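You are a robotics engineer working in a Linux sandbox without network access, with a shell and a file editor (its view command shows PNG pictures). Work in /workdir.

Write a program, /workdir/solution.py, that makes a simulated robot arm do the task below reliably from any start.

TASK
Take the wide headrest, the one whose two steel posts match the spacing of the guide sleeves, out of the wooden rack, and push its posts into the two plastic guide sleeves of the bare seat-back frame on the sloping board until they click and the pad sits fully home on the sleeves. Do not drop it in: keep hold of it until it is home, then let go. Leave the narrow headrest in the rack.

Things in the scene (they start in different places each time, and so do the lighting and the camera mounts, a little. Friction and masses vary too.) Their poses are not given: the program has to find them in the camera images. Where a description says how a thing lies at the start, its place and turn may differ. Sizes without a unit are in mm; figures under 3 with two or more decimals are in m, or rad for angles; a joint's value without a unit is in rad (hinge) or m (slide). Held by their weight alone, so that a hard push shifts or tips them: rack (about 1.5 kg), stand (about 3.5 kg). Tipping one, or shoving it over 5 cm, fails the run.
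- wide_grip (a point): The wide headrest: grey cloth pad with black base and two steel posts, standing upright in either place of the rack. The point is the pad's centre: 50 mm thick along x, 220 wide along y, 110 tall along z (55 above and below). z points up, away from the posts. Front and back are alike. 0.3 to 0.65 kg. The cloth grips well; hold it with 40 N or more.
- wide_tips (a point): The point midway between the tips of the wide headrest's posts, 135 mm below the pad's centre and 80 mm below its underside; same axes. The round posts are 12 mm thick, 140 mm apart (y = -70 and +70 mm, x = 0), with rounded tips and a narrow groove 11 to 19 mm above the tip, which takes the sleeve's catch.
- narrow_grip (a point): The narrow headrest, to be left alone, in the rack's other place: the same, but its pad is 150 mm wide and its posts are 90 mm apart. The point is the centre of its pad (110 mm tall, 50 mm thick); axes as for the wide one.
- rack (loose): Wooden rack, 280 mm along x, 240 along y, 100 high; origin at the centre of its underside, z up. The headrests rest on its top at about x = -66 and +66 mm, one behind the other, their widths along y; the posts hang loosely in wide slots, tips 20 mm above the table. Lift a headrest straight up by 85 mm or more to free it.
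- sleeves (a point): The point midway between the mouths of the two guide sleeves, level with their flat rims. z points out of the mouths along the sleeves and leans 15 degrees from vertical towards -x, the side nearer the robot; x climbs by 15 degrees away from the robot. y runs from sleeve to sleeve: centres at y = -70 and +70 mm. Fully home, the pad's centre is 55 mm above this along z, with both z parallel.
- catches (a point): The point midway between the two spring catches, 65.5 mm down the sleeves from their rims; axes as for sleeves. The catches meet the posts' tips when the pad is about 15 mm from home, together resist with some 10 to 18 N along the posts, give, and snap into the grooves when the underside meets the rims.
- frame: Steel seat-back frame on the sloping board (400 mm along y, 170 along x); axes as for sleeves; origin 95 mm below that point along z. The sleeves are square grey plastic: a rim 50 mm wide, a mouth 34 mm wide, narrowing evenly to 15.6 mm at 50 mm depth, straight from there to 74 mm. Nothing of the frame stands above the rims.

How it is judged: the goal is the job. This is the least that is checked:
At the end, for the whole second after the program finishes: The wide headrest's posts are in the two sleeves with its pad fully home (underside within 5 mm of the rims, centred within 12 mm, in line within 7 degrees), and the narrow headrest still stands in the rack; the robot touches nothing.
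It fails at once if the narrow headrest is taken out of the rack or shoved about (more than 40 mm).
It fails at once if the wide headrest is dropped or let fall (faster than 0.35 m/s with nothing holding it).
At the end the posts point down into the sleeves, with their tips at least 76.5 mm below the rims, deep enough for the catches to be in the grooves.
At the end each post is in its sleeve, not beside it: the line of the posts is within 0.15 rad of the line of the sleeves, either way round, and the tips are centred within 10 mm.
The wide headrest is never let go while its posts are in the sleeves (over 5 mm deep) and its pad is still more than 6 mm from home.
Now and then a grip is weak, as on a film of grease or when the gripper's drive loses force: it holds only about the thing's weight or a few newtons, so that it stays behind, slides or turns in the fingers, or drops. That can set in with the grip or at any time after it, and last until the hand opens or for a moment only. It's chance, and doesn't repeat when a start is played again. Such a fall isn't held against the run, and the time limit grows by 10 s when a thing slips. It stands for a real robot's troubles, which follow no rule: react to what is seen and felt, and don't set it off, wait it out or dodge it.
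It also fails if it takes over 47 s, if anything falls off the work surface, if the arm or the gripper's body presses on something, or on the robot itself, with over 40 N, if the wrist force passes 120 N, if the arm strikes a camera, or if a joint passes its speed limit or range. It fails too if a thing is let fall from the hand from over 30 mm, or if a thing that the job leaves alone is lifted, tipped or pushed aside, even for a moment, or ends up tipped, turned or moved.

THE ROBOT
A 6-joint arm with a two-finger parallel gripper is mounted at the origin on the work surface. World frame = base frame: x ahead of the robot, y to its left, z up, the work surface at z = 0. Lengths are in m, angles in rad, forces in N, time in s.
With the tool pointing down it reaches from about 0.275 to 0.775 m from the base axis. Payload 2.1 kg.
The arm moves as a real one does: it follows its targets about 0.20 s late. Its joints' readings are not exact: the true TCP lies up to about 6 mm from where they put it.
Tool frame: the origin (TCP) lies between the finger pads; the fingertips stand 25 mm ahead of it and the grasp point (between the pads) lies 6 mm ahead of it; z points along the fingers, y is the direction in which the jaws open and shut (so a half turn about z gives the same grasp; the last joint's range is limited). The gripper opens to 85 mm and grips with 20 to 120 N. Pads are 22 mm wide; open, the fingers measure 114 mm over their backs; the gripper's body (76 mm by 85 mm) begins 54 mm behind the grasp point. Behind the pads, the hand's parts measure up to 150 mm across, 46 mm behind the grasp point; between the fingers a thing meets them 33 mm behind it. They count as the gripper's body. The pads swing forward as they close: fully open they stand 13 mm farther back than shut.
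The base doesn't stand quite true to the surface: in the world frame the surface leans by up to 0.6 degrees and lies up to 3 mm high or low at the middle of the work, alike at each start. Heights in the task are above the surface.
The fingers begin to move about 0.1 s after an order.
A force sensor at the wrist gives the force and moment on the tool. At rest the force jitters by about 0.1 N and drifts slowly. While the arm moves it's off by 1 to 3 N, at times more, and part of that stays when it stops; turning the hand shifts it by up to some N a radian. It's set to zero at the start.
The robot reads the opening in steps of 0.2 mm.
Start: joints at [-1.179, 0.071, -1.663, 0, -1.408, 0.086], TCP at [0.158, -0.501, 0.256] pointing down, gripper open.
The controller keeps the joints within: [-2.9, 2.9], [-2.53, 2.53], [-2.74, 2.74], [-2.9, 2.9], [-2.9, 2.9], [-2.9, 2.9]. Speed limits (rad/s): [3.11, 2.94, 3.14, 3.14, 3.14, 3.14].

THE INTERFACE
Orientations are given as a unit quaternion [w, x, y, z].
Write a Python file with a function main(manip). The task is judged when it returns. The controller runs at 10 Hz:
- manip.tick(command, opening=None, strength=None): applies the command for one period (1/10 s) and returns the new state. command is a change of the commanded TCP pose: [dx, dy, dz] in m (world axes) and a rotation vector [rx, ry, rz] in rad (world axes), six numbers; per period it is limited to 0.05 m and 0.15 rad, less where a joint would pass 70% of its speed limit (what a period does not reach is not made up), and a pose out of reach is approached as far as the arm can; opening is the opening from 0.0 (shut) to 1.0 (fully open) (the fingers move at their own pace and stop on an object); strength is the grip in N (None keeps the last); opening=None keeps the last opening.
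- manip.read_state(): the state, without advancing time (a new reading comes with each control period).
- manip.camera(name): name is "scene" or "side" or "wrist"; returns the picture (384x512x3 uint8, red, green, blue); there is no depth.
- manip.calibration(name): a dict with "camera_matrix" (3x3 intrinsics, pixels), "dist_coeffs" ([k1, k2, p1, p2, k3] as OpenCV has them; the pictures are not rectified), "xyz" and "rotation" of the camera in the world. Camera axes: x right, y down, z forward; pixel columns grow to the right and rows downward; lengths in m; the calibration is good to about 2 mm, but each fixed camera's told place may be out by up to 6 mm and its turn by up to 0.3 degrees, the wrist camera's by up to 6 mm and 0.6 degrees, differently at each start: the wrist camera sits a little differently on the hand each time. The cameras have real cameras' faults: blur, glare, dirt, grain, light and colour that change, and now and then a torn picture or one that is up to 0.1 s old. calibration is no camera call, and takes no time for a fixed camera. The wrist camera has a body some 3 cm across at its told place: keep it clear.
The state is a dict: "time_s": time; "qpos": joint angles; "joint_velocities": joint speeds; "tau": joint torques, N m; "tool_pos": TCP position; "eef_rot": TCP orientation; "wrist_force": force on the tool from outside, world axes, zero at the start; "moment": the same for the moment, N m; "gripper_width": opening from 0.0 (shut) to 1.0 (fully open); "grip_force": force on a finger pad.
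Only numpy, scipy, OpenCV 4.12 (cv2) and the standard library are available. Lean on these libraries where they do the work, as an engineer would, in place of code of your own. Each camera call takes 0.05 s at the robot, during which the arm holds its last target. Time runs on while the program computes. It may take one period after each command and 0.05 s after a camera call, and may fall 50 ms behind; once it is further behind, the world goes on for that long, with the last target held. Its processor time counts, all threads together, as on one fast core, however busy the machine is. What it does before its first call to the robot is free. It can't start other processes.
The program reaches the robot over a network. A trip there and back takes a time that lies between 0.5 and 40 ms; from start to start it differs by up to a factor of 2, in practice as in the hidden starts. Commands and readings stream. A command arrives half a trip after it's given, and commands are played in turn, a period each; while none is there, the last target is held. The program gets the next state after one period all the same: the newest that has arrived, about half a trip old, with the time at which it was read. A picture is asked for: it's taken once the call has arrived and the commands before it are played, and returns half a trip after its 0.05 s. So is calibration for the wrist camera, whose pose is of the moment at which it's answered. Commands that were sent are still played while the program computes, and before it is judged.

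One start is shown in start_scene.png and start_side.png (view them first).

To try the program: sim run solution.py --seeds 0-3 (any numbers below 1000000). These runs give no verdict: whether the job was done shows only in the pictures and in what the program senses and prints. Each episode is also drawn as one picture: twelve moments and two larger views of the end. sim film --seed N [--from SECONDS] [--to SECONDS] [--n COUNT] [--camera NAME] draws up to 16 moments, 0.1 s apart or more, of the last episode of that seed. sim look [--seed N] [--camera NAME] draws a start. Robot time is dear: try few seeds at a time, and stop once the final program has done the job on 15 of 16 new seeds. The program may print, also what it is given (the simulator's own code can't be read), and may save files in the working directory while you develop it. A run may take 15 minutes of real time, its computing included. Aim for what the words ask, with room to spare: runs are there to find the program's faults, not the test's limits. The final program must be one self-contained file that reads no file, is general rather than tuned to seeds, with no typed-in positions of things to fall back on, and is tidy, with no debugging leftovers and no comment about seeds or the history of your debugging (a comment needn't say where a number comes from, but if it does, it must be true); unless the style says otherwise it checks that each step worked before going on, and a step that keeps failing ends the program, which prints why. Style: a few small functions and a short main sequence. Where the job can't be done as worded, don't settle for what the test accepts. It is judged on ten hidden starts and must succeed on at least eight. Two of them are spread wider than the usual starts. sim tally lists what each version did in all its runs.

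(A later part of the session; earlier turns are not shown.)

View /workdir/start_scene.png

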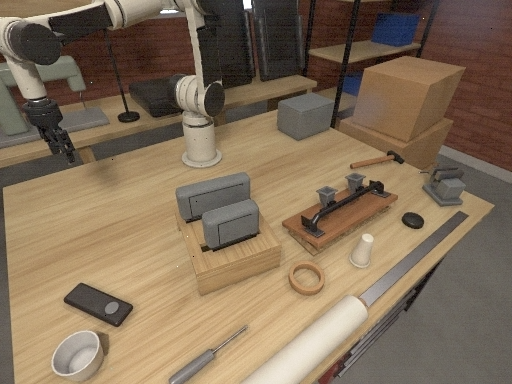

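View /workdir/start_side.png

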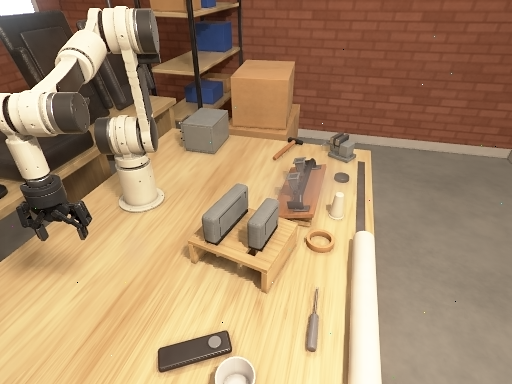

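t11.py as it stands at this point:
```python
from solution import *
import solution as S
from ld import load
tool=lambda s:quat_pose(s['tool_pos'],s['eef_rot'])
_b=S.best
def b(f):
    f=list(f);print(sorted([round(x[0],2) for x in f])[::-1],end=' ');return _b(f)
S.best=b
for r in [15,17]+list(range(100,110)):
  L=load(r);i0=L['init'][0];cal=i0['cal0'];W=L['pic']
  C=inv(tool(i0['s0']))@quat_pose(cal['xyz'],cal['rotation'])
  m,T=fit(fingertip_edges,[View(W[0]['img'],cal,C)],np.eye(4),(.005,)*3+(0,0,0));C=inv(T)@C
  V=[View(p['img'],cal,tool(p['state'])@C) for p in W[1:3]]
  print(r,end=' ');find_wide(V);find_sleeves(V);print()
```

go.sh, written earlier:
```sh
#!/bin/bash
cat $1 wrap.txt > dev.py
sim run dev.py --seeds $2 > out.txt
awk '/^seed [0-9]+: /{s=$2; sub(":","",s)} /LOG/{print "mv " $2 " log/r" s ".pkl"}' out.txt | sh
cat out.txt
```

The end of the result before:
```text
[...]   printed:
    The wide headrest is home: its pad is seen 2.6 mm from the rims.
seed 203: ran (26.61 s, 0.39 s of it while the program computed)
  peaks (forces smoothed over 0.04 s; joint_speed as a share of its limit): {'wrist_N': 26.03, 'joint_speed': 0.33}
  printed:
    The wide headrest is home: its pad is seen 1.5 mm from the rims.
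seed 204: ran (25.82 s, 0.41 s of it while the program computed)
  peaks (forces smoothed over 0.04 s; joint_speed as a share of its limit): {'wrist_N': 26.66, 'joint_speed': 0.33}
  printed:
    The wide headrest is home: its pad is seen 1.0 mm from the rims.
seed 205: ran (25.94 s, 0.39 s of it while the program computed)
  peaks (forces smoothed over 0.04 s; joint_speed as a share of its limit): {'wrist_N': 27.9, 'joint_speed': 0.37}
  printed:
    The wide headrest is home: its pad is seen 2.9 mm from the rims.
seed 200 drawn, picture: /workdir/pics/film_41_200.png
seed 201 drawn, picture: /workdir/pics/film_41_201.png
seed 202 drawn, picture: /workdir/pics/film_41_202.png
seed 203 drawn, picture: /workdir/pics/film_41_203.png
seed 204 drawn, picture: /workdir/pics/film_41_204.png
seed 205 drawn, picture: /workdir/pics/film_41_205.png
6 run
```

```bash
cd /workdir; sed -i 's/print(sorted(\[round(x\[0\],2) for x in f\])\[::-1\],end=. .)/print([(round(x[0],2),x[1][:2,3].round(3)) for x in f][:3],end=" ")/; s/for r in .*/for r in (15,104,107):/' t11.py; python3 t11.py; sim film --seed 201 --from 21.5 --to 26.3 --n 4 --camera scene; python3 -c "
import cv2,glob,os,numpy as np
f=sorted(glob.glob('pics/part_*_201.png'),key=os.path.getmtime)[-1]
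cv2.imwrite('m2.png',cv2.imread(f))
im=[cv2.imread(f'pics/film_41_{s}.png')[675:] for s in range(200,206)]
cv2.imwrite('m.png',np.vstack([np.hstack(im[i:i+2]) for i in (0,2,4)]))"
```

View /workdir/m.png

View /workdir/m2.png

```text
15 [(0.78, array([ 0.53 , -0.365])), (0.77, array([ 0.53 , -0.366])), (0.56, array([ 0.444, -0.261]))] [(0.95, array([0.607, 0.167])), (0.17, array([ 0.495, -0.39 ])), (0.19, array([ 0.777, -0.552]))] 
104 [(0.97, array([ 0.469, -0.128])), (0.97, array([ 0.469, -0.128])), (0.73, array([ 0.59 , -0.185]))] [(0.99, array([0.49 , 0.223])), (0.18, array([ 0.532, -0.188])), (0.23, array([ 0.53 , -0.139]))] 
107 [(0.96, array([ 0.382, -0.222])), (0.98, array([ 0.382, -0.221])), (0.76, array([ 0.508, -0.26 ]))] [(0.95, array([0.462, 0.227])), (0.29, array([ 0.371, -0.203])), (0.26, array([ 0.437, -0.269]))] 
picture: /workdir/pics/part_10_201.png
```

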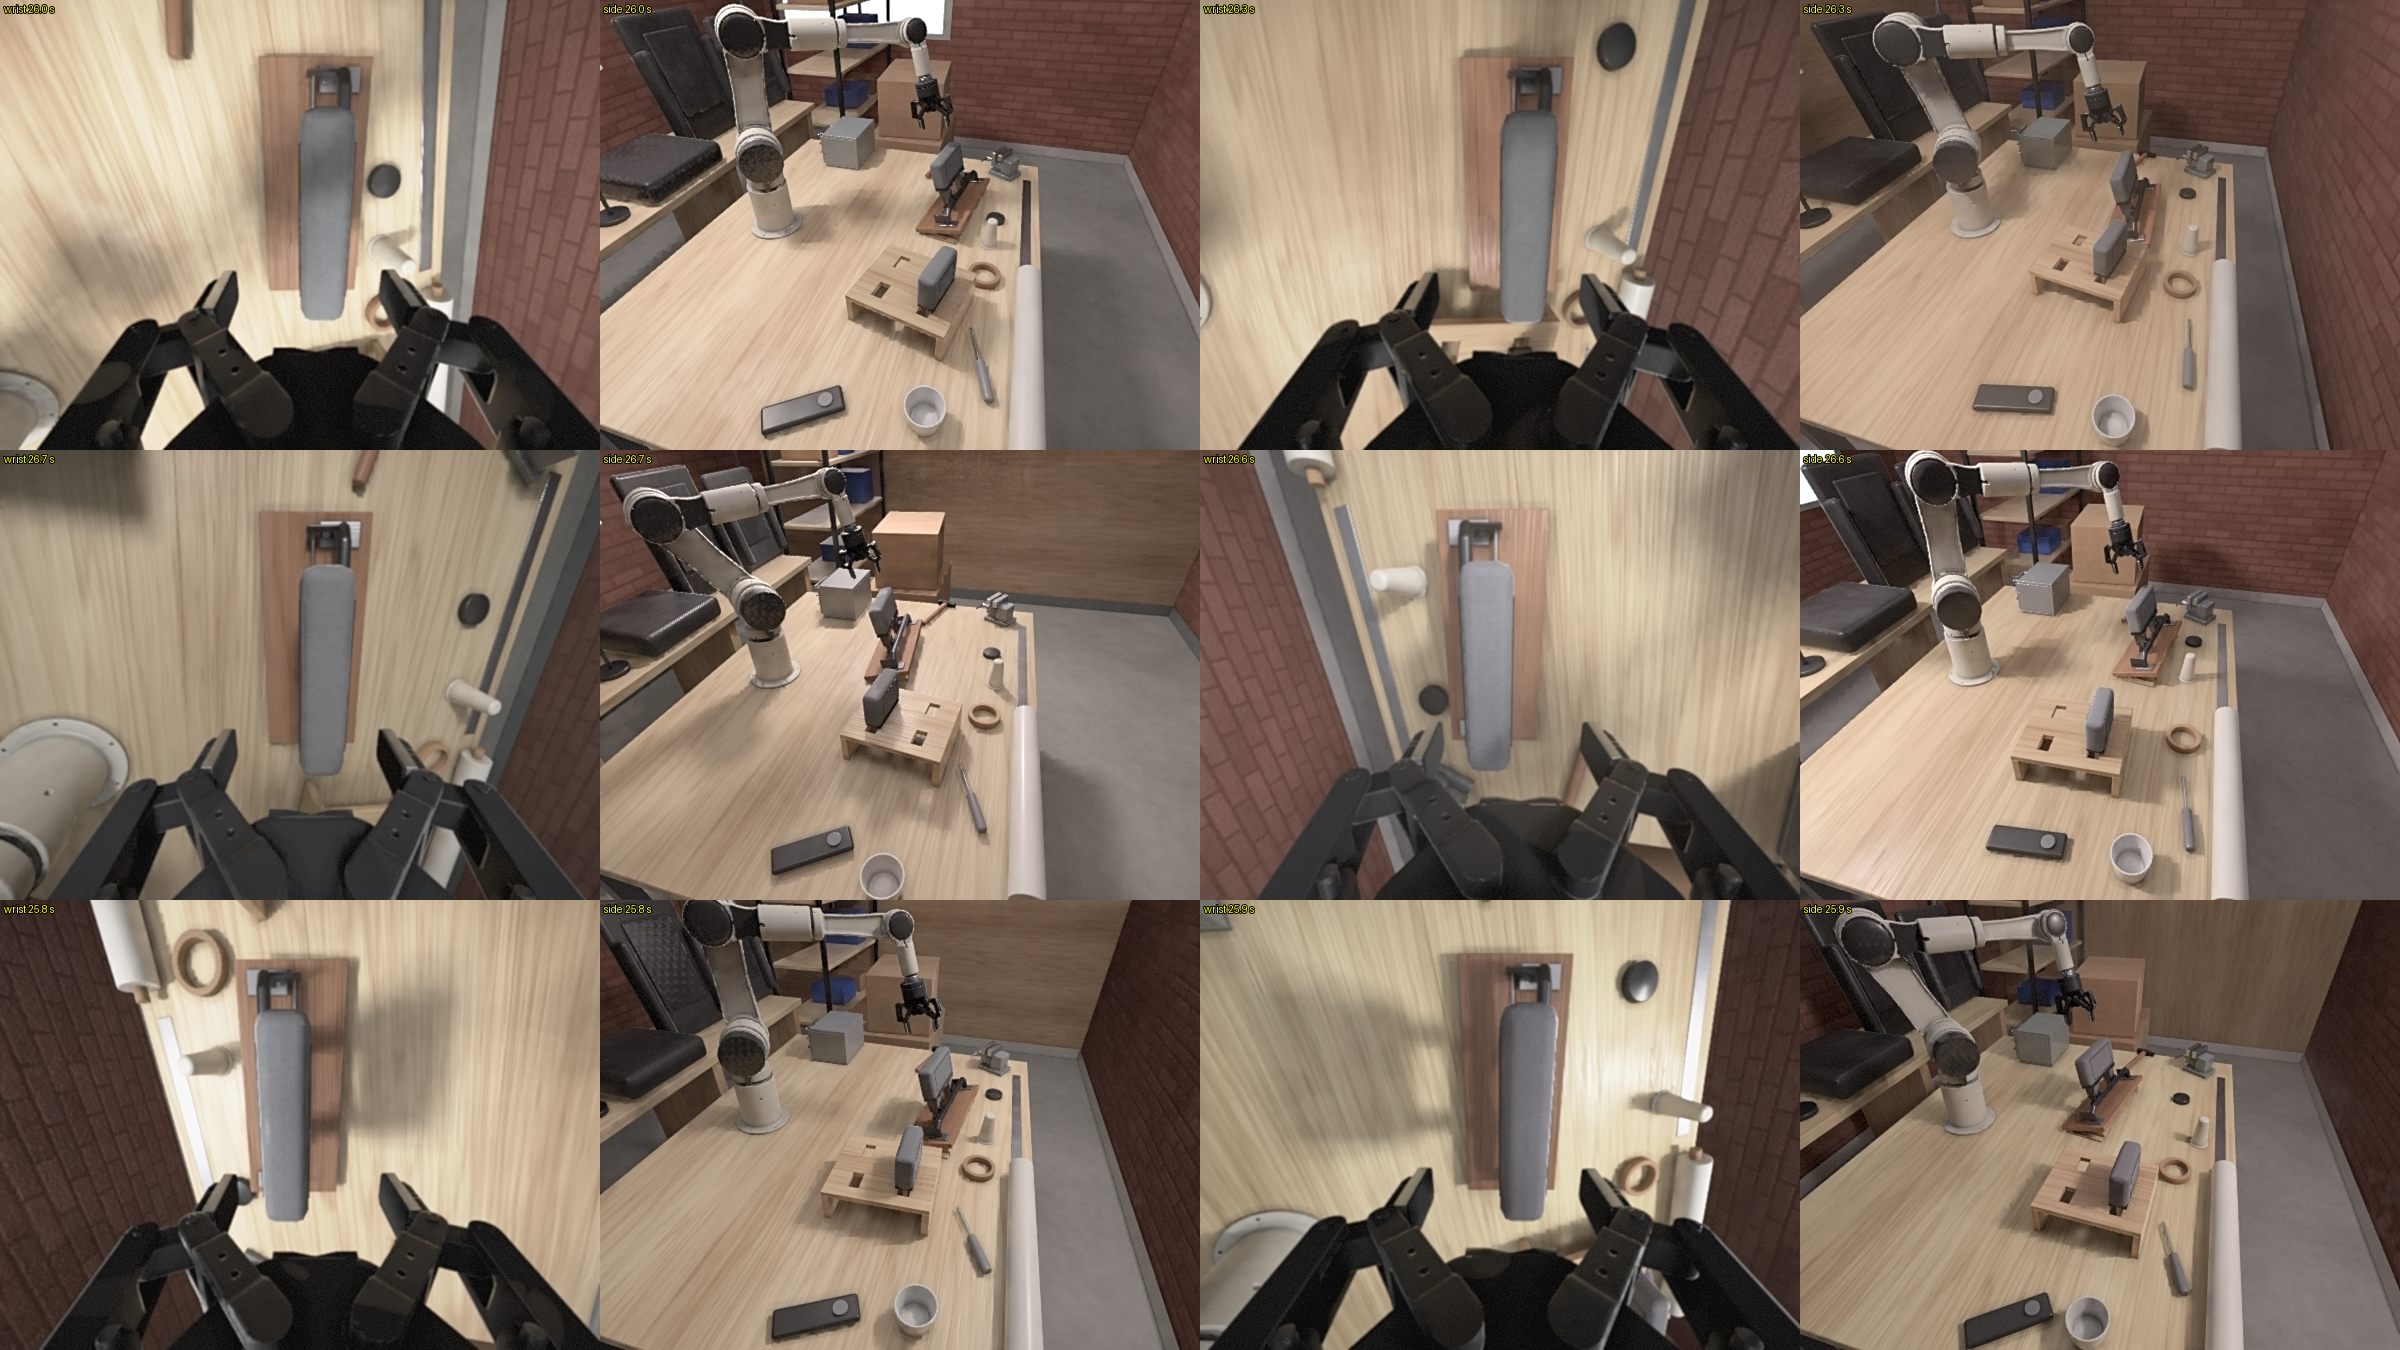

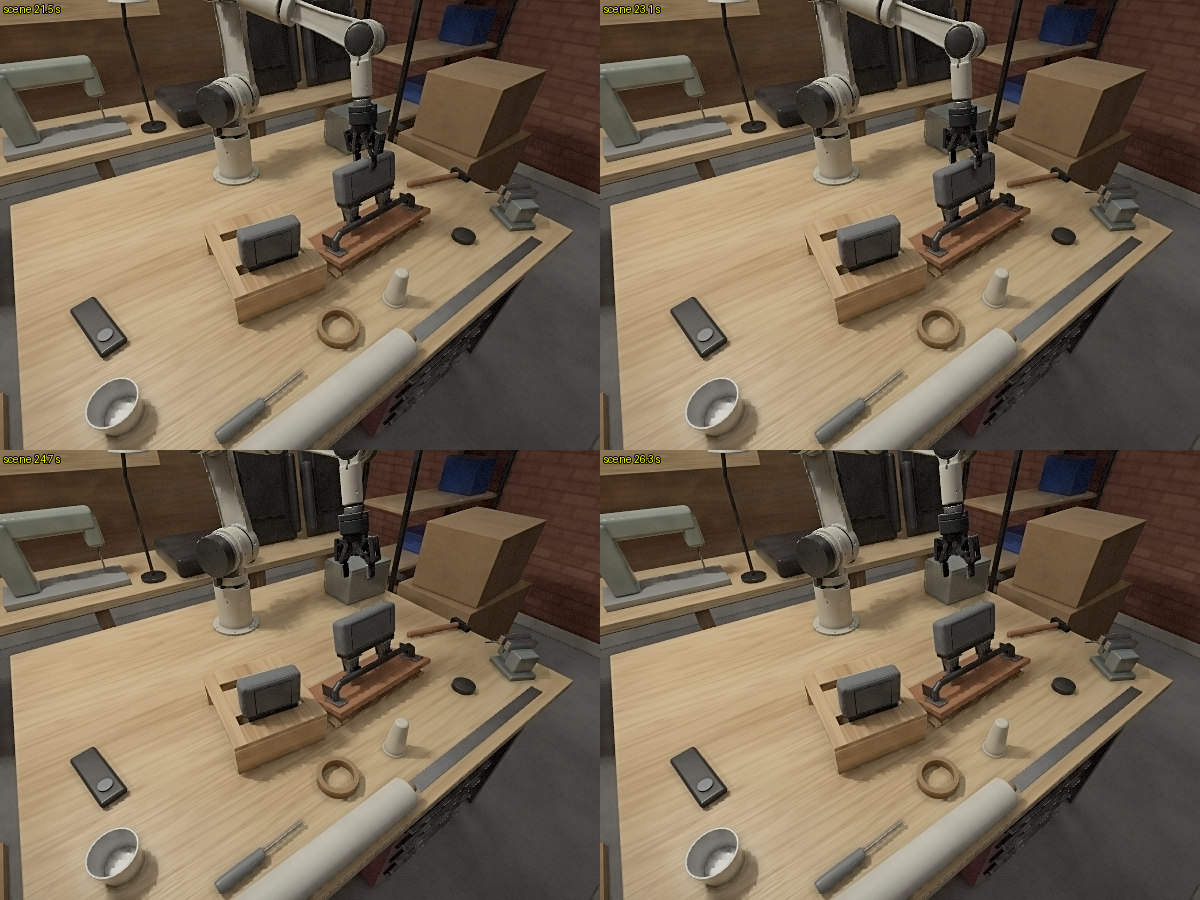

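```bash
cd /workdir; sed 's/if _ % 4 == 0 or stalled == 2: //' debug.py > x.py; ./go.sh x.py 201 | tail -48; sim run solution.py --seeds 206-210
```

```text
          17.5 50.4 [ 0.2 -0.1 60.6] [-1.4  0.8 -1.1] 42 48.7
          17.6 45.4 [ 0.2 -0.1 55.6] [-0.4  0.7 -0.7] 42 48.7
          17.7 40.4 [ 0.2 -0.1 50.6] [-0.4 -0.2 -0.3] 42 48.7
          17.8 36.0 [ 0.2 -0.1 45.6] [-0.4  0.6 -0.3] 42 48.7
          17.9 32.2 [ 0.1 -0.1 40.8] [ 0.3  0.1 -0.1] 42 48.7
          18.0 28.9 [ 0.1 -0.2 36.5] [ 0.2 -0.8 -0.1] 42 48.7
          18.1 26.0 [ 0.1 -0.2 32.7] [-0.8  0.   0.2] 42 48.7
          18.2 23.6 [ 0.2 -0.1 29.5] [-0.6 -0.2 -0.1] 42 48.7
          18.3 21.5 [ 0.2 -0.1 26.6] [-0.  -0.2 -0.1] 42 48.7
          18.4 19.6 [ 0.2 -0.1 24.2] [-0.4 -0.4 -0.6] 42 48.7
       measure 18.4 0.91 [-0.   0.2 -0.1] [0.   0.   0.17]
       gain -0.0
          18.4 19.6 [ 0.2 -0.1 24.2] [-0.4 -0.4 -0.6] 42 48.7
          18.5 18.0 [ 0.1 -0.2 21. ] [-0.4 -0.2 -0.3] 42 48.7
          18.6 16.6 [ 0.2 -0.1 19.8] [-0.  -0.5  0. ] 42 48.7
          18.7 15.3 [ 0.2 -0.1 18.4] [-0.5  0.4 -0.2] 42 48.7
          18.8 14.0 [ 0.2 -0.1 17. ] [-0.1  0.   0. ] 42 48.7
          18.9 12.8 [ 0.3 -0.2 15.9] [-0.9 -0.7  6.2] 42 48.7
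          19.0 12.0 [ 0.6 -0.1 15.2] [-1.5 -0.5  9.9] 43 48.7
          19.1 11.3 [ 0.8 -0.1 14.2] [-1.  -0.8  7.3] 42 48.7
          19.2 10.6 [ 0.9 -0.1 13.2] [-0.1 -0.7  7.2] 42 48.7
          19.3 9.9 [ 0.8 -0.1 12.1] [ 1.  -0.7  5.4] 42 48.7
          19.4 9.1 [ 0.5 -0.2 11.1] [ 1.7 -0.2  3. ] 42 48.7
          19.5 8.2 [-0.  -0.3  9.9] [0.7 0.  1.2] 42 48.7
          19.6 7.4 [-0.6 -0.4  8.9] [-1.1 -0.1  0.6] 42 48.7
          19.7 6.5 [-0.6 -0.4  8.1] [-2.2 -0.3  1.8] 42 48.7
          19.8 5.8 [-0.5 -0.3  7.4] [-2.5  0.1  2. ] 42 48.7
          19.9 5.0 [-0.4 -0.3  6.7] [-2.9  0.3  2.3] 42 48.7
          20.0 4.4 [-0.2 -0.2  6. ] [-3.  -0.2  2. ] 42 48.7
          20.1 3.7 [-0.1 -0.2  5.3] [-2.9 -0.4  0.5] 42 48.7
          20.2 3.0 [-0.  -0.1  4.6] [-2.3 -0.7  0.4] 42 48.7
          20.3 2.4 [-0.  -0.1  3.8] [-1.2 -0.5 -2.6] 42 48.7
          20.4 1.8 [-0.2 -0.2  3. ] [-0.6 -0.9 -6.5] 43 48.7
          20.5 1.2 [-0.3 -0.2  2.3] [-1.1 -0.7 -4. ] 43 48.7
          20.6 0.6 [-0.1 -0.1  2.1] [-0.8 -0.2 -2.8] 43 48.7
          20.7 -0.0 [0.2 0.1 1.8] [-2.   0.9  2. ] 44 48.7
          20.8 -0.6 [0.2 0.1 1.8] [-4.8 -0.2 11. ] 44 48.7
          20.9 -0.9 [0.3 0.1 1.7] [-6.9 -0.5 17.3] 45 48.7
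          21.0 -1.1 [0.5 0.1 1.7] [-7.8 -0.9 19.3] 45 48.7
          21.1 -1.2 [0.6 0.2 1.7] [-8.7 -0.7 23.8] 46 48.7
          21.2 -1.2 [0.6 0.1 1.7] [-9.8 -0.3 29.6] 46 48.7
       measure 21.2 0.97 [-0.  -0.  -0.1] [ 0.   -0.    0.16]
       gain 0.0
       gap 1.7 True False
       measure 23.7 0.99 [-0.  -0.2  3.5] [ 0.    0.27 -0.08]
    The wide headrest is home: its pad is seen 3.5 mm from the rims.
seed 201 drawn, picture: /workdir/pics/film_42_201.png
1 run
seed 206: ran (26.32 s, 0.45 s of it while the program computed)
  peaks (forces smoothed over 0.04 s; joint_speed as a share of its limit): {'wrist_N': 25.99, 'joint_speed': 0.33}
  printed:
    The wide headrest is home: its pad is seen 1.5 mm from the rims.
seed 207: ran (25.83 s, 0.38 s of it while the program computed)
  peaks (forces smoothed over 0.04 s; joint_speed as a share of its limit): {'wrist_N': 27.53, 'joint_speed': 0.37}
  printed:
    The wide headrest is home: its pad is seen 2.4 mm from the rims.
seed 208: ran (25.57 s, 0.39 s of it while the program computed)
  peaks (forces smoothed over 0.04 s; joint_speed as a share of its limit): {'wrist_N': 20.77, 'joint_speed': 0.37}
  printed:
    The wide headrest is home: its pad is seen 0.4 mm from the rims.
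seed 209: ran (25.85 s, 0.42 s of it while the program computed)
  peaks (forces smoothed over 0.04 s; joint_speed as a share of its limit): {'wrist_N': 20.68, 'joint_speed': 0.42}
  printed:
    The wide headrest is home: its pad is seen 2.1 mm from the rims.
seed 210: ran (28.67 s, 0.42 s of it while the program computed)
  peaks (forces smoothed over 0.04 s; joint_speed as a share of its limit): {'wrist_N': 10.83, 'joint_speed': 0.37}
  printed:
    The wide headrest is home: its pad is seen 0.9 mm from the rims.
seed 206 drawn, picture: /workdir/pics/film_47_206.png
seed 207 drawn, picture: /workdir/pics/film_47_207.png
seed 208 drawn, picture: /workdir/pics/film_47_208.png
seed 209 drawn, picture: /workdir/pics/film_47_209.png
seed 210 drawn, picture: /workdir/pics/film_47_210.png
5 run
```

```bash
cd /workdir; sim film --seed 210 --from 16 --to 26.5 --n 16 --camera wrist;  sim film --seed 210 --from 18 --to 26.5 --n 9 --camera scene; python3 -c "
import cv2,glob,os,numpy as np
f=sorted(glob.glob('pics/part_*_210.png'),key=os.path.getmtime)[-2:]
cv2.imwrite('m.png',np.vstack([cv2.imread(x) for x in f]))"
```

View /workdir/m.png

```text
picture: /workdir/pics/part_11_210.png
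picture: /workdir/pics/part_12_210.png
```

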